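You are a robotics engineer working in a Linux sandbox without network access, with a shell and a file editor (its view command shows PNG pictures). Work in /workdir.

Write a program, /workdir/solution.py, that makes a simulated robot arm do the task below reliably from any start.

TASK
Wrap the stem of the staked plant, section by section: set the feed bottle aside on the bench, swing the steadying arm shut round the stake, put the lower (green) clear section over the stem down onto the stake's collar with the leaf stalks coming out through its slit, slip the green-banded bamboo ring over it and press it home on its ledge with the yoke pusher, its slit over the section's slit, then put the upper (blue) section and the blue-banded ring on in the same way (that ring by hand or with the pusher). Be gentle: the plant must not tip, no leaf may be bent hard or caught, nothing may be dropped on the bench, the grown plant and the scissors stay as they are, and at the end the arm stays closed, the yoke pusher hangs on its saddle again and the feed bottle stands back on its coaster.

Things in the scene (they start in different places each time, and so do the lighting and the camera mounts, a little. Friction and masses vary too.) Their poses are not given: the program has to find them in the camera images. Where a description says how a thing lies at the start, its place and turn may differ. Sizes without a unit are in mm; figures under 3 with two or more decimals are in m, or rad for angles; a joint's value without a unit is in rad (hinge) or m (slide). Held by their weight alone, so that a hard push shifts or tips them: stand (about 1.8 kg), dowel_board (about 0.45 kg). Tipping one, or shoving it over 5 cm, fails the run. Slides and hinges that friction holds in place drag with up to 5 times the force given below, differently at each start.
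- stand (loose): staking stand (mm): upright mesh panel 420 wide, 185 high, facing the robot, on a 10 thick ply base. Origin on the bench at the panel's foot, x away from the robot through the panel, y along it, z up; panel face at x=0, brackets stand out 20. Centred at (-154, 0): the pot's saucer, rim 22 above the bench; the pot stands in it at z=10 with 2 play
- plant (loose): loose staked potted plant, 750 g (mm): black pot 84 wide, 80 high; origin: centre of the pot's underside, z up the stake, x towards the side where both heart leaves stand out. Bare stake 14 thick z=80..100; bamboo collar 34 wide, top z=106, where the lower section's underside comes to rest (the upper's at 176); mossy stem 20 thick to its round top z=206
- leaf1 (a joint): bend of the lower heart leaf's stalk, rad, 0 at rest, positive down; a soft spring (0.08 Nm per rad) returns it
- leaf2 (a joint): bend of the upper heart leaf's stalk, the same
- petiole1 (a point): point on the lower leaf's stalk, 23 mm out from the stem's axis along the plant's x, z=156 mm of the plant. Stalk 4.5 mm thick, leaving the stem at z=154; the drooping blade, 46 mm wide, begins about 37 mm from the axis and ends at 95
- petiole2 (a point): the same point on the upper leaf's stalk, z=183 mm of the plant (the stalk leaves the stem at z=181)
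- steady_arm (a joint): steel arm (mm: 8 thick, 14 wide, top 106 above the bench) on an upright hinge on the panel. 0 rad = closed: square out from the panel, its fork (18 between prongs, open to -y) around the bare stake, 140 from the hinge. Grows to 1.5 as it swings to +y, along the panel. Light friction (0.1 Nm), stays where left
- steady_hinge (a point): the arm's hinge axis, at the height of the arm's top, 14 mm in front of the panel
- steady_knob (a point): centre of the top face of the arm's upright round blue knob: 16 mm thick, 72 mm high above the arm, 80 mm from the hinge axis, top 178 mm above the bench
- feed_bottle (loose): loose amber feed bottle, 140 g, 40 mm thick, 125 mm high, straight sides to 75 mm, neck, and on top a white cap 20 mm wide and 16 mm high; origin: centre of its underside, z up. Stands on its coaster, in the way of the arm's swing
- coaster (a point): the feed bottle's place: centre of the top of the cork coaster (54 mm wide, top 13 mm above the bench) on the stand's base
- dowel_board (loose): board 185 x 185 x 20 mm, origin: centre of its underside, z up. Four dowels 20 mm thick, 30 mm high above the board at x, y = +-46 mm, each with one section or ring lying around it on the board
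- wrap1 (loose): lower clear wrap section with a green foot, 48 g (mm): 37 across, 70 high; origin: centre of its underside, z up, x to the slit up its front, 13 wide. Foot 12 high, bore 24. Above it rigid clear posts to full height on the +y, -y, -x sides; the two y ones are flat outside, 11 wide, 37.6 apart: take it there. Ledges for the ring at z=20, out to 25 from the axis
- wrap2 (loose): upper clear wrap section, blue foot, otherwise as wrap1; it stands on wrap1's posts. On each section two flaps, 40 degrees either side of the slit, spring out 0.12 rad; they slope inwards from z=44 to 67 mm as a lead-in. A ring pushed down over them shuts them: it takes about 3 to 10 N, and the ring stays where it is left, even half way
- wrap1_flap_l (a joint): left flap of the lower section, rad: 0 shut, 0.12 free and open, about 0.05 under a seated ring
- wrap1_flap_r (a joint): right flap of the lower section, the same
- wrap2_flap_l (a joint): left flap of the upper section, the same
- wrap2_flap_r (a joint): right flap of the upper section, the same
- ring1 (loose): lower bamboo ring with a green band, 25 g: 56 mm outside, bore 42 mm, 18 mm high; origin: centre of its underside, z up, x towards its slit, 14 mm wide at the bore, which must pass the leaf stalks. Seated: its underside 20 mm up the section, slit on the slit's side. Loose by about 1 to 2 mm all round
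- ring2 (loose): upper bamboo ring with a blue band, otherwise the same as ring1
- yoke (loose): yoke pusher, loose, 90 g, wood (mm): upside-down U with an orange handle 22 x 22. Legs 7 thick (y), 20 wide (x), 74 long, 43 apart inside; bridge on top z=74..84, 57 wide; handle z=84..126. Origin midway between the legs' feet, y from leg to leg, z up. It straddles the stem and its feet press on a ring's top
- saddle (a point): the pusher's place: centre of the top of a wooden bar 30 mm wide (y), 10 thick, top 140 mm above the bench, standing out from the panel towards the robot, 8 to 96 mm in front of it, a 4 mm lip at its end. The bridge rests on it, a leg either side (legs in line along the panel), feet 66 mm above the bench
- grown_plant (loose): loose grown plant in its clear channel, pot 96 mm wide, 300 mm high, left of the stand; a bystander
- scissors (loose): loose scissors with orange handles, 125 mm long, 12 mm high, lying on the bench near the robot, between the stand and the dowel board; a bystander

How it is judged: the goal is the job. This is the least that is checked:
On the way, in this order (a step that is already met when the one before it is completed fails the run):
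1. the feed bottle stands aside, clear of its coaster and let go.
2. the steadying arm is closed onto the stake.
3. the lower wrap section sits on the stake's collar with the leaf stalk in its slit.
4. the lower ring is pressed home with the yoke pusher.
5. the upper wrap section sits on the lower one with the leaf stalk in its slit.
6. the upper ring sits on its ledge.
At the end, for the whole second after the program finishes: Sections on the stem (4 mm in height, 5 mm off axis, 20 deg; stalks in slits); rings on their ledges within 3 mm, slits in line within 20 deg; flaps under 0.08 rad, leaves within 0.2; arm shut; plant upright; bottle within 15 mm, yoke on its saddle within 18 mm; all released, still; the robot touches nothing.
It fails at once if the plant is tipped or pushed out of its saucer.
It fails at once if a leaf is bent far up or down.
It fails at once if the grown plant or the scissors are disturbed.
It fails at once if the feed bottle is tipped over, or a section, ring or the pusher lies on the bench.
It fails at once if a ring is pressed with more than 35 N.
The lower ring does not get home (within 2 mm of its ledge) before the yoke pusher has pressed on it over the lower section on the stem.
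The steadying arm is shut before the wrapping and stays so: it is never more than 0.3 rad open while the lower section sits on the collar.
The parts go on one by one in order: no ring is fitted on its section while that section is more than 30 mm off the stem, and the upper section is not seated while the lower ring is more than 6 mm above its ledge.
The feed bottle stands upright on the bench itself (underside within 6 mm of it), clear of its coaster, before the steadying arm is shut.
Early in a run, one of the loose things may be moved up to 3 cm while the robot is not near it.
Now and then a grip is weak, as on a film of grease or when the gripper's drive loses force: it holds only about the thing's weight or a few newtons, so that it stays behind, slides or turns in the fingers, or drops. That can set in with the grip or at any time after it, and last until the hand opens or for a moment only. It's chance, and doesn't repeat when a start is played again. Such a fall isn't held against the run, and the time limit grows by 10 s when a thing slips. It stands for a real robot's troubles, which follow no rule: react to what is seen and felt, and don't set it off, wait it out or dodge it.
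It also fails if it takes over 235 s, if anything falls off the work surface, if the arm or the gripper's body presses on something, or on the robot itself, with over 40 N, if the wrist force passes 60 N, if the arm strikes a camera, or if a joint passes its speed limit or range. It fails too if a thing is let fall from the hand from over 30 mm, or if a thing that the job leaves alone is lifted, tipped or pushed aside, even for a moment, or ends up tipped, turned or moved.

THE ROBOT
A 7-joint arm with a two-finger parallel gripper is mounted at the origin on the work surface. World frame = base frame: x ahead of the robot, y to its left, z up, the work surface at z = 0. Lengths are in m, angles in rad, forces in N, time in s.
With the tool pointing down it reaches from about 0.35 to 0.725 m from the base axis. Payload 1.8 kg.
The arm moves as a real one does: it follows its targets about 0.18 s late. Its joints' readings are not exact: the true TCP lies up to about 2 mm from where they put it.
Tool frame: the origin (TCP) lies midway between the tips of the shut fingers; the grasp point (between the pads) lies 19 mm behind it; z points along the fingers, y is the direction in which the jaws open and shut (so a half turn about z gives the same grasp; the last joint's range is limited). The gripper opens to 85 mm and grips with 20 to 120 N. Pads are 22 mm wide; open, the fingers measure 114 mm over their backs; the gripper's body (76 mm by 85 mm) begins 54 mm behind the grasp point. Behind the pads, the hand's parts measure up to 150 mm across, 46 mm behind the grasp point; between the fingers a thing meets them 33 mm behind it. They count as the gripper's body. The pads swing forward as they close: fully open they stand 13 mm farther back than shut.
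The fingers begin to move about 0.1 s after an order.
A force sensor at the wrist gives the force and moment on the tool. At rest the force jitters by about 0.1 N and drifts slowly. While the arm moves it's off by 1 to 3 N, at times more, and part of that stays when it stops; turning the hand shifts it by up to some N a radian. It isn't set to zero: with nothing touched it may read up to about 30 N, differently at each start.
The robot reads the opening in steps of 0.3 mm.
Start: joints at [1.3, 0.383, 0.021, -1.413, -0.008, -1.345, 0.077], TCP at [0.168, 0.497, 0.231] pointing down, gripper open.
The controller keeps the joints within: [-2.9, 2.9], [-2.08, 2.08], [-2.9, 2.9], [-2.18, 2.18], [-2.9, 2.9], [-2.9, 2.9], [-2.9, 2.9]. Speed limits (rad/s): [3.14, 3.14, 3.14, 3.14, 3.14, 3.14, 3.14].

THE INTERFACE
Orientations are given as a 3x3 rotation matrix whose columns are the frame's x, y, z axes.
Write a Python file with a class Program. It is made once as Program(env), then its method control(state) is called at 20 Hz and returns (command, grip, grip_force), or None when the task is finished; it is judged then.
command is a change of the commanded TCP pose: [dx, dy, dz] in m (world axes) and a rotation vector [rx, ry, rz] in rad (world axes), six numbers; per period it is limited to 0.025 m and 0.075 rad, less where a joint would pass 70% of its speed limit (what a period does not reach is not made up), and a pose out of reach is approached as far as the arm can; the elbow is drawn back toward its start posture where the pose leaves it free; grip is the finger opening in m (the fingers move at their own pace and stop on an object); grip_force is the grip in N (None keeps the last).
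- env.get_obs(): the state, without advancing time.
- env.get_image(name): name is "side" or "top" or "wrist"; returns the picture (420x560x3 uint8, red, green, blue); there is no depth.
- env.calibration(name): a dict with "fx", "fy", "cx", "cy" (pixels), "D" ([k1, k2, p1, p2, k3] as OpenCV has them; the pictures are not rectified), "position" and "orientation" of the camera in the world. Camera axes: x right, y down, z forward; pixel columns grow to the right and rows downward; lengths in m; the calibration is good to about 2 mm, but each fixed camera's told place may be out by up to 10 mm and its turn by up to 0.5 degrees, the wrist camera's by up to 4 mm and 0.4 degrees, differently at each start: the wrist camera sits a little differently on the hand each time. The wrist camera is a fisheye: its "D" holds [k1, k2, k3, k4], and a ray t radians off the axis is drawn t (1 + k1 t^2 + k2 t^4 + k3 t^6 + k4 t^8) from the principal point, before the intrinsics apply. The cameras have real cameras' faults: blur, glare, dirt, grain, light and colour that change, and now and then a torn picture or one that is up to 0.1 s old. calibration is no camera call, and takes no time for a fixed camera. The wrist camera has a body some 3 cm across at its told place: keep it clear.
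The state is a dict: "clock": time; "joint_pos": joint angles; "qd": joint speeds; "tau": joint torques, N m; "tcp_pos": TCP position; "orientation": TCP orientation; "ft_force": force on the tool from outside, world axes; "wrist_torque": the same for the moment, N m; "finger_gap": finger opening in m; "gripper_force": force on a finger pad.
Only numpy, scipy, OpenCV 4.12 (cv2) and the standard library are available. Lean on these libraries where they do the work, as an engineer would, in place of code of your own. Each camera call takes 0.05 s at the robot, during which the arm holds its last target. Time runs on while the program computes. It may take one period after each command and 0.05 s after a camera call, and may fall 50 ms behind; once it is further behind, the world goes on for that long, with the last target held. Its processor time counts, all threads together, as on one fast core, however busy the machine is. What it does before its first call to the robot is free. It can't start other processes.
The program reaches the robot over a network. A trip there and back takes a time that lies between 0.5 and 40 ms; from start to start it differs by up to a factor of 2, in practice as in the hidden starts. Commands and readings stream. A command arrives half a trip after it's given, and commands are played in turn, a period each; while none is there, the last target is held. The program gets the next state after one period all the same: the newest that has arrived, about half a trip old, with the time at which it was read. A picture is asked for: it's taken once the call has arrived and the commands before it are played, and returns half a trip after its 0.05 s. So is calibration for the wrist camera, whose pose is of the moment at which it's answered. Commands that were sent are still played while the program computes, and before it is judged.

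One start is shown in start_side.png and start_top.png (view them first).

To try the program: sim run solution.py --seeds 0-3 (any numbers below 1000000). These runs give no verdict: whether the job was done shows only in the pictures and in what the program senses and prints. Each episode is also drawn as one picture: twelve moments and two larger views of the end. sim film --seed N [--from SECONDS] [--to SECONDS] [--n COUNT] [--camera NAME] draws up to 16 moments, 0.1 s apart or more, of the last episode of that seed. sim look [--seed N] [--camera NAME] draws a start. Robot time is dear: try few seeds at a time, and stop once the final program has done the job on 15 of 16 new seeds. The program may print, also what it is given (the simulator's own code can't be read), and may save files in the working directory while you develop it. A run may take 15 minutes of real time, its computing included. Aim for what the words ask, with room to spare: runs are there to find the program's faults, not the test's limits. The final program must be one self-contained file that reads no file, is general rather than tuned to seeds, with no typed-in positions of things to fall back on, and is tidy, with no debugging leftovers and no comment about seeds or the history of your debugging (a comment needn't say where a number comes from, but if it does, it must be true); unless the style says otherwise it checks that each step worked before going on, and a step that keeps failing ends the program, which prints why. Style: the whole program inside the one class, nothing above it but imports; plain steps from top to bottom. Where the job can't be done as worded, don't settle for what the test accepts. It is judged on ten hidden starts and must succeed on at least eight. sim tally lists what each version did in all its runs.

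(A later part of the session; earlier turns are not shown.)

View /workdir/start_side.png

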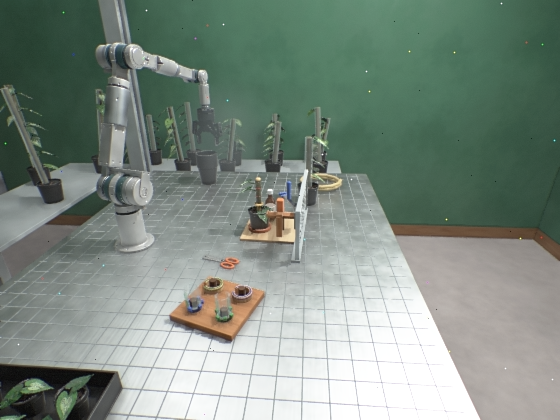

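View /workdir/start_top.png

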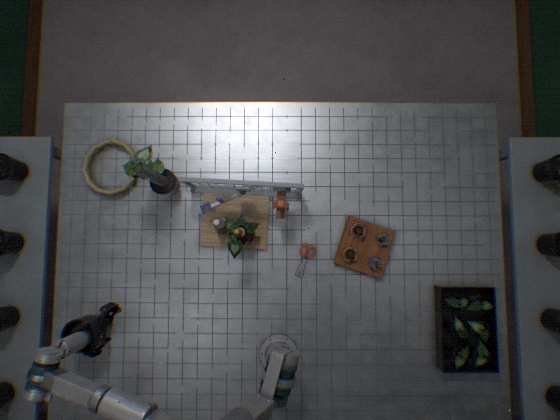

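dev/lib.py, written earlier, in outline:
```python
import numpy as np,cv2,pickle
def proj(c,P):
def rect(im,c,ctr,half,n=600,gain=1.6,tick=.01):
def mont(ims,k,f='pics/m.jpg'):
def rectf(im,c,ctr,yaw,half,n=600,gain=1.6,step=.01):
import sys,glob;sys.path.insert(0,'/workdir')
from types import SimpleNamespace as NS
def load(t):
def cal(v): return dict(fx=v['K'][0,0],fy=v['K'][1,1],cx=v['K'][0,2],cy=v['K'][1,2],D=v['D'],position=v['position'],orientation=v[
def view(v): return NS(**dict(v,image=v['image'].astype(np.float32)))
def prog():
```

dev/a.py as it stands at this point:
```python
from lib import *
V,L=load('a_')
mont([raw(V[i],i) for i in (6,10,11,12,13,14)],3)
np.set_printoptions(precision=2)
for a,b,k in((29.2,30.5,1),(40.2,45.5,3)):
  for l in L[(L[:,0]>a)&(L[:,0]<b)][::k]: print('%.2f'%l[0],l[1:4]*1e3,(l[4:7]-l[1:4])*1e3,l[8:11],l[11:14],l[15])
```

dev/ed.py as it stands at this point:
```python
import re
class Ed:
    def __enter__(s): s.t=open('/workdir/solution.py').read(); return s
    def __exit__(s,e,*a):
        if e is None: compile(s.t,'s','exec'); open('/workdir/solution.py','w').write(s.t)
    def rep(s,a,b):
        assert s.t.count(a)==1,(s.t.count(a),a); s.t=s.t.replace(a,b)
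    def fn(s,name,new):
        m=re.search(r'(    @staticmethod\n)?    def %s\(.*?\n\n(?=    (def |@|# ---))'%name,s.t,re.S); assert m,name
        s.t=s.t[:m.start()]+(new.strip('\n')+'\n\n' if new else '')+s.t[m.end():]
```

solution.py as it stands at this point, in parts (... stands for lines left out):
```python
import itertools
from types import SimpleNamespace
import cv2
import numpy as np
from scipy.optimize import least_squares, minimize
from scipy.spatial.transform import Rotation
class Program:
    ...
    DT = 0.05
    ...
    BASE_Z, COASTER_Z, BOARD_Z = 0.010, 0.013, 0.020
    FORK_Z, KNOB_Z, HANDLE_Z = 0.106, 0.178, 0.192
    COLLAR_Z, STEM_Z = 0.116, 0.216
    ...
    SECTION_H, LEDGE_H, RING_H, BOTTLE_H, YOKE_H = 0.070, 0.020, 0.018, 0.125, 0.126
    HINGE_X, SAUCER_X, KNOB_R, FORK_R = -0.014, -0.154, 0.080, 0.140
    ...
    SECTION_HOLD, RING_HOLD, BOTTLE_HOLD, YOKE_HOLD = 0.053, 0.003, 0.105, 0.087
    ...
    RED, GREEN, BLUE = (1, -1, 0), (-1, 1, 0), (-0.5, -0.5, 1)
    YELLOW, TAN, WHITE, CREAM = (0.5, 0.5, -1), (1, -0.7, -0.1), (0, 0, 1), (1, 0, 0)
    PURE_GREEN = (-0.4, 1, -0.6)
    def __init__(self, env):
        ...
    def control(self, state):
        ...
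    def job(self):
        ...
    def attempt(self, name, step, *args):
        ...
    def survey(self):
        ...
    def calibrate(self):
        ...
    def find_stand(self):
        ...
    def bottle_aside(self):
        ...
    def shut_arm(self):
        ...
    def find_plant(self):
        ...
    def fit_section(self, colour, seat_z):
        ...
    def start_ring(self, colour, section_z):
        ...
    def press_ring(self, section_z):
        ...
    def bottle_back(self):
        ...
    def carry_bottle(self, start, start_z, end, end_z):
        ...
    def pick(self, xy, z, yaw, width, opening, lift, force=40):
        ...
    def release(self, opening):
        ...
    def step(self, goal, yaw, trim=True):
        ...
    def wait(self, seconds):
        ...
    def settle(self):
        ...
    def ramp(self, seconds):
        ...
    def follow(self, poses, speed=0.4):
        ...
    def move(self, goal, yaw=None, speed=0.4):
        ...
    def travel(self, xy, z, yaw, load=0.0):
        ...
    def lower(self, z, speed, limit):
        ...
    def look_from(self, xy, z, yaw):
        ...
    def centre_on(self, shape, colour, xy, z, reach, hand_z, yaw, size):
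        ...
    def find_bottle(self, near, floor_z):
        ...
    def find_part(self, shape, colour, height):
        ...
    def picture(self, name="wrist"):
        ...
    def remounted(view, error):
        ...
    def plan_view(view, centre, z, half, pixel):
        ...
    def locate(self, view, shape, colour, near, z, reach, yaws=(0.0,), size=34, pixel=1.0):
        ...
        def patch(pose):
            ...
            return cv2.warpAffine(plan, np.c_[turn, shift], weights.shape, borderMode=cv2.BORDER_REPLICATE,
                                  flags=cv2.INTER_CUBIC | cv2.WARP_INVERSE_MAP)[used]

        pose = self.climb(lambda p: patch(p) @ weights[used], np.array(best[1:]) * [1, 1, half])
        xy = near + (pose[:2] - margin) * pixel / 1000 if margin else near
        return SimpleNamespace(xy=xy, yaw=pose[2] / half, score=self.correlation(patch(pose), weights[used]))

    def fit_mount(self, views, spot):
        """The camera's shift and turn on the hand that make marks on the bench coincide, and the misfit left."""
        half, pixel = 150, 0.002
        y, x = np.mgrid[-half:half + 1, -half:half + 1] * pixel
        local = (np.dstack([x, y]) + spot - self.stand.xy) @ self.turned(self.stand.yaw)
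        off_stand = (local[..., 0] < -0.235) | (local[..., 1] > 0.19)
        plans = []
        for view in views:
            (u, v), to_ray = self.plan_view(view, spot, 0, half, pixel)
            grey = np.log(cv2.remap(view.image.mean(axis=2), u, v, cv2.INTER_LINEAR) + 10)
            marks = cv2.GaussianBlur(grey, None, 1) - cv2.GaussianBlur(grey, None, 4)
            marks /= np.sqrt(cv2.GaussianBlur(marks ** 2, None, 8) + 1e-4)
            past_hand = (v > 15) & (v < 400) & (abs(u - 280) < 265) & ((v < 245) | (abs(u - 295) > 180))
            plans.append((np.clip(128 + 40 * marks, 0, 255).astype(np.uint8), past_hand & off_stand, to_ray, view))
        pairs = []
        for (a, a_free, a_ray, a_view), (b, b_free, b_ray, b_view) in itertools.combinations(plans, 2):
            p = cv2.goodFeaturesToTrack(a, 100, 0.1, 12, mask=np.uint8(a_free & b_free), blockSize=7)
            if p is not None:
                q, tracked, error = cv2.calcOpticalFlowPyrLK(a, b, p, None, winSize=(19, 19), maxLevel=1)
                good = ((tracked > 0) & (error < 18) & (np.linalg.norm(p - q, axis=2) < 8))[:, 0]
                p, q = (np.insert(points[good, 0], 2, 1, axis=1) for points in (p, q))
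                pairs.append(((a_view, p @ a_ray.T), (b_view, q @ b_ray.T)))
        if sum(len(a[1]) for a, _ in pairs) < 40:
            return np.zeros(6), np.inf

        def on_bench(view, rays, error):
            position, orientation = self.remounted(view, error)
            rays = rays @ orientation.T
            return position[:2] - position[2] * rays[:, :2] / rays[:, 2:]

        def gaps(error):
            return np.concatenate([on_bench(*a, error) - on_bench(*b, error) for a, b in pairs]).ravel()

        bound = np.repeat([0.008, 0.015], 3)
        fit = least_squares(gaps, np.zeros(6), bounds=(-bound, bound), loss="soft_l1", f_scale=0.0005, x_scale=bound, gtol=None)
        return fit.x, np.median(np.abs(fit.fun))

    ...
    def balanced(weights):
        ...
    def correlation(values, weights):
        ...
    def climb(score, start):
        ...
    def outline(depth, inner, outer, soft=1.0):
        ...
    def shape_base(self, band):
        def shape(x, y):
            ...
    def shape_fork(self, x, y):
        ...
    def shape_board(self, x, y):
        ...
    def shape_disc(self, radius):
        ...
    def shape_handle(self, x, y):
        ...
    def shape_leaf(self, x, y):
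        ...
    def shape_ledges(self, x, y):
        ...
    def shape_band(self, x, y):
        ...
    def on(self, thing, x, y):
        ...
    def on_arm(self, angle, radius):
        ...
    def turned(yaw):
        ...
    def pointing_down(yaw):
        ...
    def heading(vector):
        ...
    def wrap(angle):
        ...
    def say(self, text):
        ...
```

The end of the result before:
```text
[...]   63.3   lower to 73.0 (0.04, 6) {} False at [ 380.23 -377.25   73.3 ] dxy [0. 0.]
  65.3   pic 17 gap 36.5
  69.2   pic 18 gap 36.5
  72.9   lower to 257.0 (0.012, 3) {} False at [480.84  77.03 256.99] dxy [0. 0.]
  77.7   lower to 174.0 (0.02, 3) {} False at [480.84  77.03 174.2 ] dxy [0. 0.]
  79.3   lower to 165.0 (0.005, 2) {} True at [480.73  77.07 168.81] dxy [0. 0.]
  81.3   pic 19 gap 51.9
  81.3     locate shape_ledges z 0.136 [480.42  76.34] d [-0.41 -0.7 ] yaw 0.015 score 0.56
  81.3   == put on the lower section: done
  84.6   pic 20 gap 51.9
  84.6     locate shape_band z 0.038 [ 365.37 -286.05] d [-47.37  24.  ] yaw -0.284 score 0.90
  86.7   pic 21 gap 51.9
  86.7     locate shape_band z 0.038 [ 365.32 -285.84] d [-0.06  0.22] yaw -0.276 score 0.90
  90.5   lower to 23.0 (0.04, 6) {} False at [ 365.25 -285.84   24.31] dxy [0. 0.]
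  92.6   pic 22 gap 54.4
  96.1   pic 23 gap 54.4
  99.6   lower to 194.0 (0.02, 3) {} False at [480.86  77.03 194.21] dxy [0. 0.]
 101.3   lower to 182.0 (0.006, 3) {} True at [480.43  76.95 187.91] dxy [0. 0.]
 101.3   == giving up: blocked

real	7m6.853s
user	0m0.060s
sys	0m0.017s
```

```bash
cd /workdir; cat >> dev/lib.py <<'E'
def tr(L,a,b,k=1):
  M=L[(L[:,0]>a)&(L[:,0]<b)][::k]
  for l in M: print('%.2f p %.1f %.1f %.1f ez %.1f F %.1f %.1f %.1f T %.3f %.3f %.3f gap %.1f gf %.0f'%(l[0],*l[1:4]*1e3,(l[6]-l[3])*1e3,*(l-M[0])[8:14],l[14]*1e3,l[15]))
  print()
E
cat > dev/a.py <<'E'
from lib import *
V,L=load('b_')
mont([raw(V[i],i,(215,170,375,330),3.125) for i in (17,18,22,23)]+[rectf(V[19]['image'],cal(V[19]),(.4808,.077,.186),0,.04,500),rectf(V[11]['image'],cal(V[11]),(.55,.0837,.106),.107,.09,500)],3)
tr(L,34.8,40,5);tr(L,69.2,79.6,8);tr(L,100.5,102)
E
python3 dev/a.py
```

View /workdir/pics/m.jpg

```text
34.83 p 578.0 159.4 157.3 ez -1.3 F 0.0 0.0 0.0 T 0.000 0.000 0.000 gap 27.9 gf 0
35.08 p 578.4 159.7 155.7 ez 0.3 F 1.1 0.1 0.6 T 0.207 -0.434 -0.006 gap 17.2 gf 2
35.33 p 579.0 160.0 156.0 ez -0.0 F 3.0 1.2 3.0 T 0.116 -0.457 -0.028 gap 12.7 gf 98
35.58 p 578.9 160.0 156.1 ez -0.9 F 5.2 2.0 1.4 T 0.218 -0.878 -0.025 gap 12.4 gf 98
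35.83 p 578.9 160.0 156.0 ez -1.6 F 4.6 2.0 3.3 T 0.198 -0.743 -0.047 gap 12.4 gf 98
36.08 p 578.2 159.6 156.0 ez -2.2 F 4.7 2.0 4.6 T 0.228 -0.703 -0.079 gap 12.4 gf 98
36.33 p 574.8 157.3 156.0 ez -2.6 F 4.6 1.8 5.4 T 0.225 -0.624 -0.107 gap 12.7 gf 98
36.58 p 569.2 152.9 155.9 ez -3.0 F 4.3 2.2 6.6 T 0.232 -0.581 -0.144 gap 12.7 gf 98
36.83 p 562.6 146.6 155.9 ez -3.2 F 3.4 2.0 6.7 T 0.247 -0.519 -0.204 gap 12.7 gf 98
37.08 p 555.8 138.3 155.9 ez -3.4 F 3.7 2.2 8.3 T 0.241 -0.451 -0.236 gap 12.7 gf 99
37.33 p 549.9 128.5 155.9 ez -3.5 F 3.3 2.8 8.9 T 0.243 -0.399 -0.303 gap 12.7 gf 99
37.58 p 545.5 118.0 155.8 ez -3.6 F 3.3 2.8 9.2 T 0.251 -0.307 -0.354 gap 12.7 gf 99
37.83 p 542.8 107.8 155.8 ez -3.7 F 2.3 2.8 10.0 T 0.227 -0.232 -0.389 gap 12.7 gf 99
38.08 p 541.6 98.7 155.8 ez -3.7 F 1.6 2.8 9.9 T 0.212 -0.147 -0.418 gap 12.7 gf 99
38.33 p 541.4 91.8 155.8 ez -3.6 F 1.6 1.9 10.6 T 0.206 -0.076 -0.443 gap 12.7 gf 99
38.58 p 541.5 88.0 155.8 ez -3.5 F 1.1 2.1 10.5 T 0.118 0.044 -0.497 gap 12.7 gf 99
38.83 p 541.5 86.9 155.8 ez -3.5 F 2.8 3.1 10.1 T 0.237 -0.258 -0.426 gap 12.7 gf 99
39.08 p 539.7 80.1 153.1 ez -0.8 F 0.2 -0.1 0.2 T -0.118 0.061 -0.195 gap 32.0 gf 0
39.33 p 539.8 80.3 149.8 ez 11.2 F 0.2 0.0 -0.0 T -0.104 0.075 -0.206 gap 32.0 gf 0
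39.58 p 541.4 84.2 161.0 ez 45.7 F 0.1 -0.3 -1.3 T -0.079 0.082 -0.205 gap 32.0 gf 0
39.83 p 541.9 84.2 204.3 ez 36.7 F 0.1 -0.1 0.3 T -0.102 0.050 -0.202 gap 32.0 gf 0

69.30 p 479.7 76.9 279.8 ez 1.2 F 0.0 0.0 0.0 T 0.000 0.000 0.000 gap 36.5 gf 42
69.70 p 481.5 77.2 281.6 ez -0.6 F -0.0 0.2 -0.2 T 0.000 -0.005 0.001 gap 36.5 gf 42
70.10 p 481.3 77.2 281.4 ez -0.4 F 0.0 0.2 -0.1 T -0.002 0.010 0.007 gap 36.5 gf 42
70.50 p 481.0 77.1 281.0 ez -0.0 F 0.1 0.2 -0.1 T 0.001 0.001 -0.008 gap 36.5 gf 42
70.90 p 481.7 77.2 280.4 ez -4.2 F 0.0 0.3 -0.5 T 0.006 0.000 -0.005 gap 36.5 gf 42
71.30 p 480.5 77.0 274.5 ez -3.1 F -0.1 0.1 -0.1 T 0.002 0.008 0.007 gap 36.5 gf 42
71.70 p 480.3 76.9 269.4 ez -2.8 F 0.7 0.3 0.0 T 0.003 0.003 0.009 gap 36.5 gf 42
72.10 p 480.7 77.0 264.6 ez -2.8 F 0.3 0.5 0.1 T -0.001 -0.004 -0.000 gap 36.5 gf 42
72.50 p 480.9 77.1 259.8 ez -2.8 F -0.2 0.6 0.3 T -0.001 -0.013 0.008 gap 36.5 gf 42
72.90 p 480.8 77.0 257.0 ez 0.0 F 0.4 0.3 0.3 T 0.005 -0.006 0.007 gap 36.5 gf 42
73.30 p 480.7 77.0 256.8 ez -2.8 F 0.2 0.3 0.3 T 0.000 -0.006 0.002 gap 36.5 gf 42
73.70 p 480.8 77.0 250.7 ez -4.7 F 0.4 0.4 -0.3 T -0.001 -0.001 -0.008 gap 36.5 gf 42
74.10 p 480.9 77.1 242.8 ez -4.8 F 0.1 0.5 -0.4 T 0.006 -0.002 0.001 gap 36.5 gf 42
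74.50 p 480.8 77.0 234.7 ez -4.7 F -0.2 0.3 -0.5 T -0.003 -0.005 0.009 gap 36.5 gf 42
74.90 p 480.8 77.1 226.8 ez -4.8 F 0.3 0.6 0.5 T 0.010 -0.007 0.011 gap 36.5 gf 42
75.30 p 480.8 77.0 218.7 ez -4.7 F 0.4 0.6 -0.1 T 0.008 0.004 0.000 gap 36.5 gf 42
75.70 p 480.8 77.0 210.8 ez -4.8 F 0.2 0.6 0.1 T 0.008 -0.010 0.001 gap 36.5 gf 42
76.10 p 480.8 77.0 202.8 ez -4.8 F -0.3 0.3 -0.2 T 0.011 0.009 -0.006 gap 36.5 gf 42
76.50 p 480.9 77.0 194.8 ez -4.8 F 0.3 0.4 0.1 T 0.000 -0.003 -0.000 gap 36.5 gf 42
76.90 p 480.8 77.0 186.7 ez -4.7 F 0.4 0.1 0.2 T 0.003 -0.008 -0.000 gap 36.5 gf 42
77.30 p 480.8 77.0 178.8 ez -4.8 F 0.1 0.5 -0.2 T 0.007 0.005 0.000 gap 36.5 gf 42
77.70 p 480.9 77.0 174.1 ez -0.1 F -0.1 0.1 0.2 T 0.003 -0.003 -0.010 gap 36.5 gf 42
78.10 p 480.8 77.0 173.9 ez -0.9 F -0.3 0.2 -0.1 T 0.003 0.015 -0.001 gap 36.5 gf 42
78.50 p 480.8 77.0 171.9 ez -0.9 F 0.0 0.1 0.1 T -0.000 -0.002 -0.002 gap 36.5 gf 42
78.90 p 480.8 77.0 170.0 ez -1.0 F -0.1 0.3 0.0 T 0.009 0.003 -0.007 gap 36.5 gf 42
79.30 p 480.7 77.1 168.8 ez 0.0 F 0.3 1.0 3.9 T 0.093 0.017 -0.004 gap 36.5 gf 43

100.53 p 481.0 77.1 191.7 ez -1.3 F 0.0 0.0 0.0 T 0.000 0.000 0.000 gap 54.4 gf 43
100.58 p 481.0 77.1 191.4 ez -1.3 F -0.2 -0.1 0.1 T 0.016 0.001 0.025 gap 54.4 gf 43
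100.63 p 480.9 77.1 191.1 ez -1.3 F -0.1 -0.1 0.1 T 0.016 0.009 0.026 gap 54.4 gf 43
100.68 p 480.9 77.1 190.8 ez -1.3 F -0.2 0.1 0.2 T 0.010 0.008 0.013 gap 54.4 gf 43
100.73 p 480.8 77.0 190.5 ez -1.3 F -0.2 -0.2 0.1 T 0.007 0.014 0.020 gap 54.4 gf 43
100.78 p 480.8 77.0 190.2 ez -1.3 F -0.2 -0.2 0.1 T 0.004 0.008 0.015 gap 54.4 gf 43
100.83 p 480.8 77.0 189.9 ez -1.3 F -0.2 -0.1 0.1 T 0.010 -0.009 0.012 gap 54.4 gf 43
100.88 p 480.8 77.0 189.6 ez -1.3 F -0.3 0.1 0.2 T 0.008 0.000 0.003 gap 54.4 gf 43
100.93 p 480.8 77.0 189.3 ez -1.3 F -0.0 0.0 0.4 T 0.004 -0.001 0.012 gap 54.4 gf 43
100.98 p 480.8 77.0 189.0 ez -1.3 F -0.1 -0.0 0.5 T 0.011 -0.006 0.029 gap 54.4 gf 43
101.03 p 480.8 77.0 188.7 ez -1.3 F -0.1 -0.1 0.5 T -0.002 0.008 0.005 gap 54.4 gf 43
101.08 p 480.8 77.0 188.5 ez -1.4 F -0.1 -0.1 1.5 T 0.033 0.016 0.012 gap 54.4 gf 43
101.13 p 480.7 77.0 188.3 ez -1.5 F -0.3 0.1 2.2 T 0.035 0.017 0.014 gap 54.4 gf 43
101.18 p 480.5 77.0 188.2 ez -1.7 F -0.2 0.0 2.7 T 0.052 0.034 0.026 gap 54.4 gf 43
101.23 p 480.0 76.9 188.1 ez 0.0 F -0.5 0.1 3.4 T 0.046 0.121 0.006 gap 54.4 gf 43
101.28 p 480.4 76.9 187.9 ez 0.1 F 0.1 0.2 4.1 T 0.072 0.104 0.011 gap 54.4 gf 43
```

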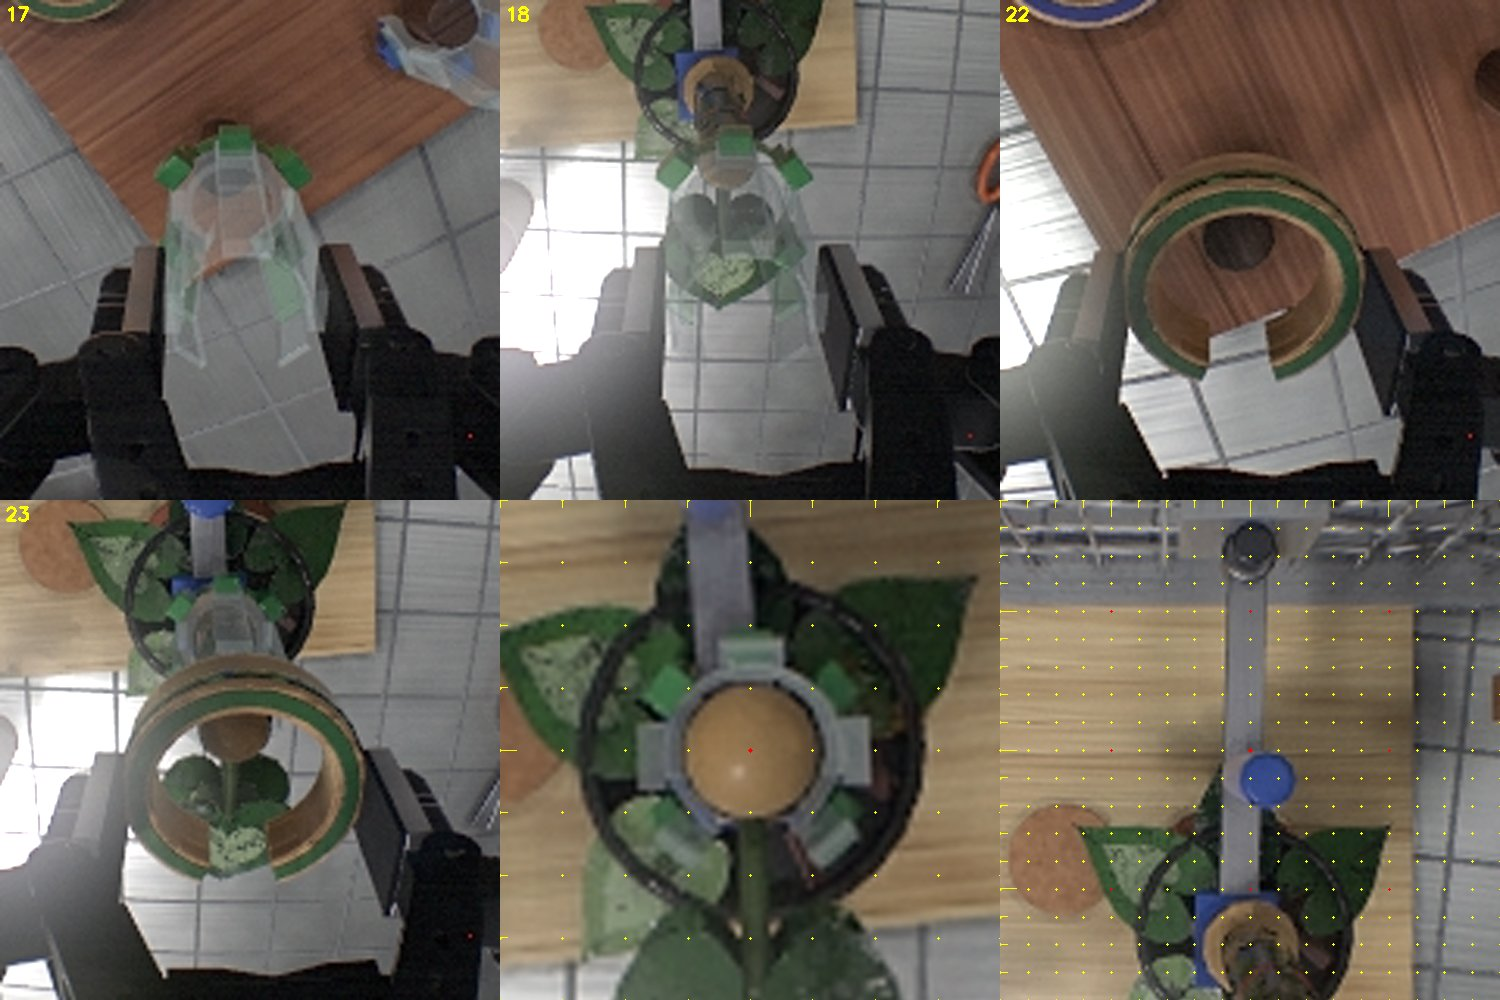

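```bash
cd /workdir; cat > dev/a.py <<'E'
from lib import *
V,L=load('b_');P=prog()
for i,sh,dz in ((17,P.shape_ledges,-.033),(18,P.shape_ledges,-.033),(22,P.shape_band,.015),(23,P.shape_band,.015)):
    v=V[i];t=v['state']['tcp_pos']
    r=P.locate(view(v),sh,P.PURE_GREEN,t[:2],t[2]+dz,.006,[v['yaw']],pixel=.6)
    print(i,t,P.turned(-v['yaw'])@(r.xy-t[:2])*1e3,r.yaw-v['yaw'],r.score,v['state']['joint_pos'],v['state']['orientation'][:,2])
r=P.locate(view(V[23]),lambda x,y:P.shape_ledges(x,y)*(x>0),P.PURE_GREEN,np.array([.4808,.077]),.136,.006,[.02],pixel=.6);print(r)
mont([rectf(V[i]['image'],cal(V[i]),V[i]['state']['tcp_pos']+[0,0,dz],V[i]['yaw'],.035,500) for i,dz in ((17,-.033),(22,.015),(23,.015),(22,-.003))]+[rectf(V[23]['image'],cal(V[23]),(.4808,.077,z),0,.035,500) for z in(.136,.207)],3)
E
python3 dev/a.py
```

View /workdir/pics/m.jpg

```text
17 [ 0.3808 -0.3774  0.1177] [0.6977 0.2823] -0.0043857249999874615 0.6900284886360168 [-0.7228  0.4987  0.0148 -1.5667 -0.0078 -1.0758 -1.833 ] [ 0.0005 -0.0001 -1.    ]
18 [0.4799 0.077  0.2799] [ 0.2301 -0.1299] -0.01651218499761794 0.6065965890884399 [ 0.1668  0.2671  0.0895 -1.4387 -0.0234 -1.4396  0.2298] [-0.0028 -0.0004 -1.    ]
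22 [ 0.3653 -0.286   0.0676] [3.4419 0.142 ] -0.022060033284042324 0.749061644077301 [-0.5338  0.4417 -0.0675 -1.8355  0.0375 -0.8652 -0.3428] [ 0.0002 -0.0005 -1.    ]
23 [0.4802 0.077  0.2306] [4.0782 0.362 ] -0.006946400114831695 0.69748854637146 [ 0.134   0.2834  0.1311 -1.5535 -0.0376 -1.3089  0.2438] [-0.0018 -0.0002 -1.    ]
namespace(xy=array([0.4818, 0.0768]), yaw=np.float64(0.029563143834734594), score=0.7745432257652283)
```

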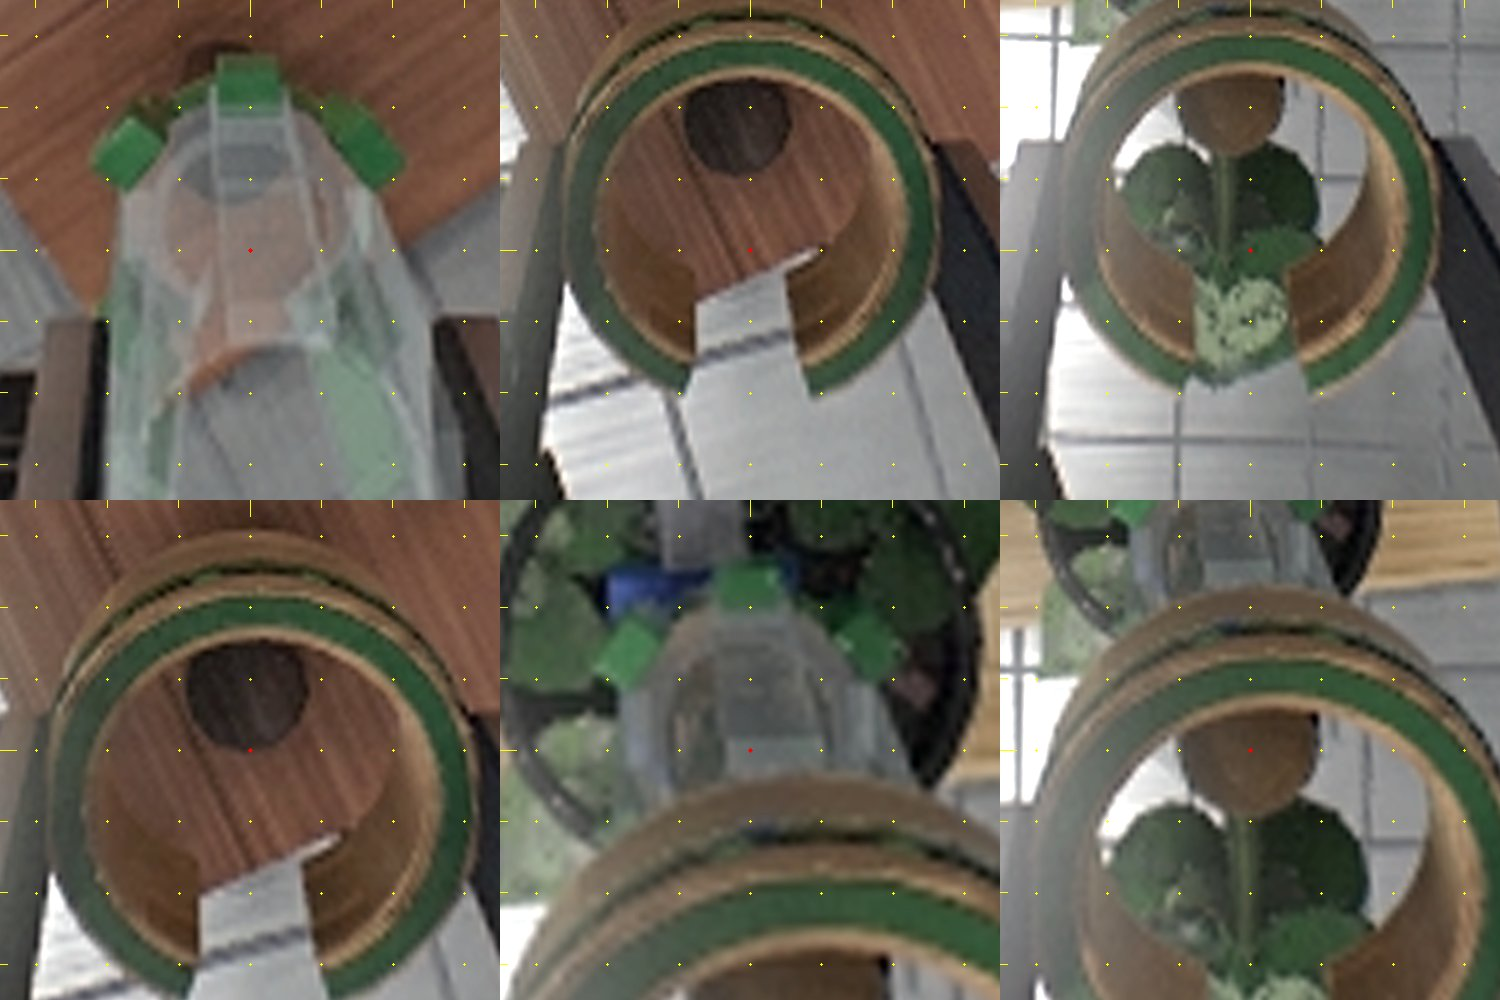

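```bash
cd /workdir; cat > dev/a.py <<'E'
from lib import *
V,L=load('b_');P=prog()
tr(L,90.2,92.6,1);tr(L,63.2,65.3,2);tr(L,96.1,101,5)
E
python3 dev/a.py; sim film --seed 1 --from 90.6 --to 92.4 --n 9 --camera wrist
```

```text
90.22 p 365.1 -285.9 28.6 ez -5.6 F 0.0 0.0 0.0 T 0.000 0.000 0.000 gap 66.0 gf 0
90.27 p 365.1 -285.8 26.9 ez -3.9 F 0.2 -0.3 -0.2 T -0.001 -0.013 -0.010 gap 66.0 gf 0
90.32 p 365.1 -285.8 25.7 ez -2.7 F 0.4 -0.4 0.1 T -0.007 -0.011 -0.031 gap 66.0 gf 0
90.37 p 365.1 -285.9 25.0 ez -2.0 F 0.6 -0.1 -0.0 T 0.005 -0.015 -0.022 gap 66.0 gf 0
90.42 p 365.2 -285.9 24.6 ez -1.6 F 0.5 -0.2 0.0 T -0.004 -0.010 -0.016 gap 66.0 gf 0
90.47 p 365.2 -285.8 24.3 ez -1.3 F 0.4 -0.1 0.1 T 0.003 -0.005 -0.023 gap 66.0 gf 0
90.52 p 365.3 -285.8 24.2 ez -1.2 F 0.5 -0.1 0.1 T 0.004 -0.003 -0.027 gap 66.0 gf 0
90.57 p 365.3 -285.8 24.1 ez -1.1 F 0.3 -0.0 0.2 T 0.001 -0.009 -0.014 gap 66.0 gf 0
90.62 p 365.4 -285.8 24.0 ez -1.0 F 0.5 -0.1 -0.1 T -0.004 -0.001 -0.014 gap 66.0 gf 0
90.67 p 365.4 -285.7 23.8 ez -0.8 F 0.6 -0.2 -0.2 T 0.004 0.011 -0.020 gap 66.0 gf 0
90.72 p 365.5 -285.7 23.8 ez -0.8 F 0.5 -0.0 -0.1 T -0.007 0.001 -0.018 gap 66.0 gf 0
90.77 p 365.5 -285.6 23.6 ez -0.6 F 0.6 0.0 0.0 T 0.005 -0.014 -0.018 gap 66.0 gf 0
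90.82 p 365.5 -285.6 23.5 ez -0.5 F 0.6 0.0 0.0 T 0.003 -0.015 -0.011 gap 66.0 gf 0
90.87 p 365.5 -285.6 23.4 ez -0.4 F 0.6 -0.2 0.0 T 0.012 -0.008 -0.023 gap 66.0 gf 0
90.92 p 365.5 -285.6 23.3 ez -0.3 F 0.5 -0.0 -0.1 T 0.003 -0.008 -0.021 gap 62.6 gf 0
90.97 p 365.5 -285.6 23.3 ez -0.3 F 0.8 1.3 14.4 T 0.155 -0.238 -0.015 gap 55.4 gf 18
91.02 p 365.7 -286.2 23.6 ez -0.6 F 1.6 1.3 12.8 T 0.287 -0.063 -0.015 gap 54.7 gf 43
91.07 p 365.6 -286.2 23.6 ez -0.6 F 1.0 0.8 10.7 T 0.248 -0.071 -0.016 gap 54.7 gf 43
91.12 p 365.6 -286.2 23.6 ez -0.6 F 0.9 1.1 9.8 T 0.204 -0.109 0.009 gap 54.7 gf 43
91.17 p 365.6 -286.2 23.4 ez -0.4 F 0.2 0.3 2.7 T -0.027 -0.037 -0.023 gap 54.4 gf 43
91.22 p 365.6 -286.1 23.0 ez -0.0 F 0.4 -0.1 0.2 T -0.025 -0.023 -0.025 gap 54.4 gf 44
91.27 p 365.3 -285.9 22.8 ez 0.2 F 0.3 0.2 -0.3 T -0.002 -0.001 -0.010 gap 56.1 gf 7
91.32 p 365.1 -285.7 22.6 ez 0.4 F 0.6 0.3 -0.1 T 0.012 0.000 -0.014 gap 56.4 gf 2
91.37 p 365.1 -285.7 22.6 ez 1.3 F 0.8 0.3 0.2 T 0.025 -0.011 -0.014 gap 56.4 gf 1
91.42 p 365.1 -285.7 22.6 ez 2.9 F 0.7 0.3 0.3 T 0.010 -0.010 -0.014 gap 56.4 gf 1
91.47 p 365.1 -285.7 22.6 ez 5.0 F 0.7 0.3 0.2 T 0.024 -0.002 -0.006 gap 56.4 gf 1
91.52 p 365.1 -285.7 22.6 ez 7.6 F 0.7 0.4 0.1 T 0.010 0.003 -0.013 gap 56.4 gf 1
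91.57 p 365.0 -285.7 22.6 ez 10.6 F 1.5 -0.1 0.1 T -0.030 -0.046 -0.015 gap 56.4 gf 1
91.62 p 364.0 -285.1 22.8 ez 13.7 F 0.8 0.1 -0.7 T -0.010 -0.001 -0.015 gap 56.4 gf 1
91.67 p 363.3 -284.6 23.9 ez 16.1 F 0.8 -0.0 -0.4 T 0.019 -0.019 -0.018 gap 56.4 gf 1
91.72 p 362.5 -284.3 26.0 ez 17.7 F 0.1 -0.3 -0.8 T -0.004 -0.005 -0.020 gap 54.4 gf 44
91.77 p 362.3 -284.0 28.6 ez 18.7 F 0.1 -0.5 -0.4 T 0.002 -0.000 -0.013 gap 54.4 gf 43
91.82 p 362.4 -284.1 32.1 ez 18.9 F 0.7 0.1 0.3 T -0.010 -0.002 -0.011 gap 54.4 gf 43
91.87 p 363.0 -284.6 35.8 ez 18.7 F 0.5 0.4 -0.7 T 0.006 -0.014 -0.020 gap 54.4 gf 43
91.92 p 363.7 -285.0 39.6 ez 18.2 F 0.7 0.0 0.0 T -0.011 -0.011 -0.011 gap 54.4 gf 43
91.97 p 364.2 -285.3 43.5 ez 17.3 F 0.7 0.2 -0.6 T 0.015 -0.014 -0.005 gap 54.4 gf 43
92.02 p 364.6 -285.6 47.3 ez 16.1 F 0.5 0.1 -0.1 T -0.004 -0.012 -0.021 gap 54.4 gf 43
92.07 p 364.8 -285.7 50.9 ez 14.6 F 0.7 -0.2 -0.5 T 0.006 0.005 -0.020 gap 54.4 gf 43
92.12 p 365.0 -285.9 54.4 ez 12.7 F 0.4 0.3 -0.6 T 0.002 -0.010 -0.012 gap 54.4 gf 43
92.17 p 365.1 -286.1 57.6 ez 10.4 F 0.5 -0.2 -0.3 T -0.007 -0.005 -0.007 gap 54.4 gf 43
92.22 p 365.3 -286.0 60.4 ez 7.6 F 0.1 0.6 -0.5 T 0.012 -0.003 0.010 gap 54.4 gf 43
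92.27 p 365.5 -286.0 62.8 ez 5.2 F 0.5 -0.2 0.2 T 0.001 -0.011 -0.025 gap 54.4 gf 43
92.32 p 365.6 -286.0 64.7 ez 3.3 F 1.1 -0.3 0.1 T 0.003 -0.008 -0.019 gap 54.4 gf 43
92.37 p 365.6 -286.0 65.9 ez 2.1 F 0.6 -0.2 -0.4 T 0.006 0.005 -0.019 gap 54.4 gf 43
92.42 p 365.6 -285.9 66.7 ez 1.3 F 0.6 0.3 -0.5 T 0.007 -0.002 -0.020 gap 54.4 gf 43
92.47 p 365.5 -286.0 67.1 ez 0.9 F 0.1 0.3 -0.4 T 0.002 -0.014 -0.012 gap 54.4 gf 43
92.52 p 365.4 -286.0 67.4 ez 0.6 F 0.4 -0.0 -0.5 T 0.007 0.008 -0.016 gap 54.4 gf 43
92.57 p 365.3 -286.0 67.6 ez 4.4 F 0.6 -0.1 -0.5 T -0.013 0.004 -0.017 gap 54.4 gf 43

63.23 p 380.2 -377.2 73.6 ez -0.6 F 0.0 0.0 0.0 T 0.000 0.000 0.000 gap 56.1 gf 0
63.33 p 380.3 -377.3 73.2 ez -0.2 F 0.0 -0.3 0.0 T 0.013 -0.002 -0.007 gap 56.1 gf 0
63.43 p 380.3 -377.4 73.0 ez -0.0 F -0.1 -0.1 0.0 T 0.017 -0.010 -0.010 gap 56.1 gf 0
63.53 p 380.3 -377.3 72.9 ez 0.1 F -0.0 -0.3 -0.1 T 0.008 -0.001 -0.000 gap 56.1 gf 0
63.63 p 380.3 -377.3 72.8 ez 0.2 F -0.0 -0.2 0.1 T 0.011 -0.006 -0.008 gap 56.1 gf 0
63.73 p 380.2 -377.3 72.8 ez 0.2 F -0.0 -0.3 0.1 T 0.003 -0.006 -0.013 gap 52.6 gf 0
63.83 p 380.3 -377.2 72.7 ez 0.3 F 0.2 -0.2 -0.3 T 0.003 -0.021 -0.016 gap 37.8 gf 0
63.93 p 380.2 -377.7 73.0 ez 0.0 F -0.1 0.5 1.6 T -0.003 -0.031 0.001 gap 36.5 gf 43
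64.03 p 380.2 -377.7 72.9 ez 0.1 F -0.0 -0.3 2.1 T -0.005 -0.013 -0.003 gap 36.5 gf 43
64.13 p 380.2 -377.7 72.9 ez 0.1 F 0.0 -0.5 2.4 T -0.011 0.020 -0.014 gap 36.5 gf 43
64.23 p 380.2 -377.7 72.9 ez 2.6 F -0.1 -0.6 3.2 T -0.019 0.015 -0.013 gap 36.5 gf 43
64.33 p 380.2 -377.5 73.0 ez 7.2 F 0.2 -1.3 1.8 T -0.134 -0.092 -0.006 gap 36.5 gf 43
64.43 p 379.6 -375.7 73.0 ez 13.4 F -0.3 -0.2 -0.4 T 0.033 -0.017 -0.007 gap 36.5 gf 42
64.53 p 379.3 -375.4 75.4 ez 18.3 F -0.2 -0.2 -1.0 T 0.003 -0.015 -0.006 gap 36.5 gf 42
64.63 p 380.0 -376.3 81.8 ez 19.2 F 0.7 0.1 -0.7 T -0.013 -0.012 -0.012 gap 36.5 gf 42
64.73 p 380.6 -376.8 89.5 ez 18.3 F 0.2 -0.1 -0.5 T -0.005 -0.001 -0.004 gap 36.5 gf 42
64.83 p 380.9 -377.2 97.4 ez 16.0 F -0.2 0.6 0.6 T 0.006 -0.004 0.001 gap 36.5 gf 42
64.93 p 381.0 -377.4 104.6 ez 12.4 F -0.3 -0.3 -0.2 T -0.001 -0.006 -0.004 gap 36.5 gf 42
65.03 p 381.0 -377.5 110.7 ez 7.3 F -0.0 -0.4 -0.2 T 0.009 -0.009 -0.015 gap 36.5 gf 42
65.13 p 381.1 -377.6 115.0 ez 3.0 F -0.1 -0.2 -0.5 T -0.003 0.011 -0.001 gap 36.5 gf 42
65.23 p 381.0 -377.5 117.0 ez 1.0 F -0.1 -0.2 -0.5 T -0.003 0.009 0.007 gap 36.5 gf 42

96.23 p 481.3 77.2 231.4 ez -0.4 F 0.0 0.0 0.0 T 0.000 0.000 0.000 gap 54.4 gf 43
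96.48 p 481.8 77.3 231.8 ez -0.8 F -0.0 0.3 0.3 T -0.006 0.009 0.004 gap 54.4 gf 43
96.73 p 481.5 77.2 231.5 ez -0.5 F -0.1 0.3 0.5 T -0.000 0.013 0.007 gap 54.4 gf 43
96.98 p 481.2 77.1 231.2 ez -0.2 F 0.1 0.4 0.5 T 0.007 0.008 -0.010 gap 54.4 gf 43
97.23 p 481.1 77.1 231.0 ez -0.0 F 0.1 0.1 0.3 T -0.017 0.023 -0.001 gap 54.4 gf 43
97.48 p 480.7 77.0 231.0 ez -1.0 F 0.3 0.3 0.5 T -0.001 -0.002 0.000 gap 54.4 gf 43
97.73 p 480.7 77.0 230.2 ez -5.2 F -0.0 0.3 0.4 T 0.002 0.015 0.009 gap 54.4 gf 43
97.98 p 481.9 77.4 225.9 ez -5.9 F 0.2 0.6 0.7 T -0.003 0.007 0.008 gap 54.4 gf 43
98.23 p 480.4 77.0 220.1 ez -5.1 F 0.4 0.2 0.8 T 0.010 0.004 -0.003 gap 54.4 gf 43
98.48 p 480.1 76.9 214.9 ez -4.9 F 0.1 0.0 0.4 T 0.007 0.005 0.005 gap 54.4 gf 43
98.73 p 480.4 77.0 209.8 ez -4.8 F 0.3 0.3 0.5 T -0.008 0.007 -0.009 gap 54.4 gf 43
98.98 p 480.7 77.0 204.8 ez -4.8 F 0.1 0.5 0.6 T -0.006 0.007 -0.000 gap 54.4 gf 43
99.23 p 480.8 77.1 199.8 ez -4.8 F -0.2 0.5 0.6 T 0.002 0.012 0.017 gap 54.4 gf 43
99.48 p 480.8 77.1 195.1 ez -1.1 F 0.3 0.2 0.3 T -0.004 -0.001 0.003 gap 54.4 gf 43
99.73 p 480.9 77.0 194.1 ez -0.1 F 0.3 0.0 0.2 T 0.003 0.011 -0.003 gap 54.4 gf 43
99.98 p 480.7 77.0 193.8 ez -0.1 F 0.4 -0.0 0.2 T -0.001 0.005 0.005 gap 54.4 gf 43
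100.23 p 480.9 77.0 193.4 ez -1.2 F 0.5 0.2 0.2 T 0.003 -0.008 0.000 gap 54.4 gf 43
100.48 p 481.1 77.1 192.0 ez -1.3 F 0.1 0.4 0.3 T 0.010 0.009 -0.002 gap 54.4 gf 43
100.73 p 480.8 77.0 190.5 ez -1.3 F 0.0 0.4 0.4 T -0.000 0.016 0.010 gap 54.4 gf 43
100.98 p 480.8 77.0 189.0 ez -1.3 F 0.1 0.5 0.8 T 0.004 -0.004 0.019 gap 54.4 gf 43

picture: /workdir/pics/part_0_1.png
```

```bash
cd /workdir; cat > dev/p.py <<'E'
from ed import Ed
with Ed() as e:
    e.rep('''    def fit_mount(self''','''    def ring_pose(self, view, colour, near, z, reach):
        """A roughly level ring near height z: xy and z of its underside, yaw, pitch and correlation.
        Its size in the picture tells its height. The fit is to the dark band between its pale rims."""
        rough = self.locate(view, self.shape_band, colour, near, z + self.RING_H, reach,
                            self.yaw + np.arange(-0.6, 0.61, 0.15))
        angle, offset = np.meshgrid(np.linspace(-np.pi, np.pi, 180, endpoint=False), [-2.9, -1.2, 1.2, 2.9])
        across = np.array([[1], [-1], [-1], [1]])
        weights = (across * np.clip((np.pi - 0.34 - abs(angle)) / 0.03, -1, 1)).ravel()
        radius = (24.5 + offset) / 1000
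        points = np.dstack([radius * np.cos(angle), radius * np.sin(angle), 0 * angle]).reshape(-1, 3)
        top = np.r_[rough.xy, z + self.RING_H]
        ray = (top - view.position) / np.linalg.norm(top - view.position)
        red = np.ascontiguousarray(view.image[..., 0])

        def placed(p):
            turn = Rotation.from_euler("yz", [0.04 * p[3], rough.yaw + 0.04 * p[4]])
            return top + 0.0005 * np.r_[p[:2], 0] + 0.004 * p[2] * ray, turn

        def seen(p):
            centre, turn = placed(p)
            rays = (centre + turn.apply(points) - view.position) @ view.orientation
            pixels = cv2.fisheye.distortPoints((rays[:, :2] / rays[:, 2:])[None], view.K, view.D)
            return cv2.remap(red, np.float32(pixels), None, cv2.INTER_CUBIC).ravel()

        best = max((self.climb(lambda p: seen(p) @ weights, np.array([0, 0, depth, 0, 0])) for depth in (-1.0, 1.5)),
                   key=lambda p: seen(p) @ weights)
        centre, turn = placed(best)
        under = centre - turn.apply([0, 0, self.RING_H])
        return SimpleNamespace(xy=under[:2], z=under[2], yaw=rough.yaw + 0.04 * best[4], pitch=0.04 * best[3],
                               score=self.correlation(seen(best), weights))

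    def fit_mount(self''')
E
python3 dev/p.py; cat > dev/a.py <<'E'
from lib import *
import time
V,L=load('b_');P=prog()
for i in (20,21,22,23):
    v=V[i];t=v['state']['tcp_pos'] if i>21 else np.array([.3653,-.2858,.02]);P.yaw=v['yaw'];t0=time.process_time()
    for dz in (0,-.005,-.01):
      r=P.ring_pose(view(v),P.PURE_GREEN,t[:2],t[2]+dz,.012)
      print(i,t,P.turned(-v['yaw'])@(r.xy-t[:2])*1e3,(r.z-t[2])*1e3,r.yaw-v['yaw'],r.pitch,r.score,time.process_time()-t0)
E
python3 dev/a.py
```

```text
20 [ 0.3653 -0.2858  0.02  ] [-0.9779  0.1059] -2.6663679164060823 -0.2821316039207094 0.037229147973468615 0.8655132535349562 0.12260678300000016
20 [ 0.3653 -0.2858  0.02  ] [-0.5175 -0.0549] -2.180026716656347 -0.2849188671393617 0.013915469444912594 0.8662828078886065 0.23871693500000002
20 [ 0.3653 -0.2858  0.02  ] [-0.8586  0.0678] -2.590129164467117 -0.28006638837007053 0.03217578414613459 0.8654402927680268 0.3611999429999999
21 [ 0.3653 -0.2858  0.02  ] [-0.3105 -0.0981] -2.09613474053812 0.021380397355854397 0.024098460980467005 0.8576609625144308 0.10601846000000004
21 [ 0.3653 -0.2858  0.02  ] [-1.0065 -0.1047] -1.9126017959714519 0.014670558013336998 0.0695365640216455 0.8581508736846929 0.23329226400000014
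21 [ 0.3653 -0.2858  0.02  ] [-0.5112 -0.1083] -1.9990735665643793 0.0248345268138912 0.03704679708001432 0.8575900047943391 0.36526900500000004
22 [ 0.3653 -0.286   0.0676] [ 1.8678 -0.0488] -5.687697450840676 -0.02240728984479884 0.005802693811478081 0.654668607182674 0.15299797899999978
22 [ 0.3653 -0.286   0.0676] [2.2728 0.0099] -5.261609644827164 -0.01983602198210299 -0.002076877234014836 0.6483685181598213 0.30158795199999977
22 [ 0.3653 -0.286   0.0676] [ 2.0724 -0.0238] -5.523777087837571 -0.01729397606943378 0.0017556055355231253 0.654635149913238 0.44138147100000014
23 [0.4802 0.077  0.2306] [3.4723 0.2468] -4.740948965545916 -0.00581406765520397 -0.01418225253226773 0.6706659058805821 0.1370653700000002
23 [0.4802 0.077  0.2306] [3.4188 0.2433] -4.767347551731582 0.0025380315576171014 -0.012868905979558103 0.6705680019882468 0.26493424500000007
23 [0.4802 0.077  0.2306] [3.1153 0.2022] -5.085112997059854 0.007373647853860851 -0.005511441581136687 0.6764461839479347 0.41486342700000023
```

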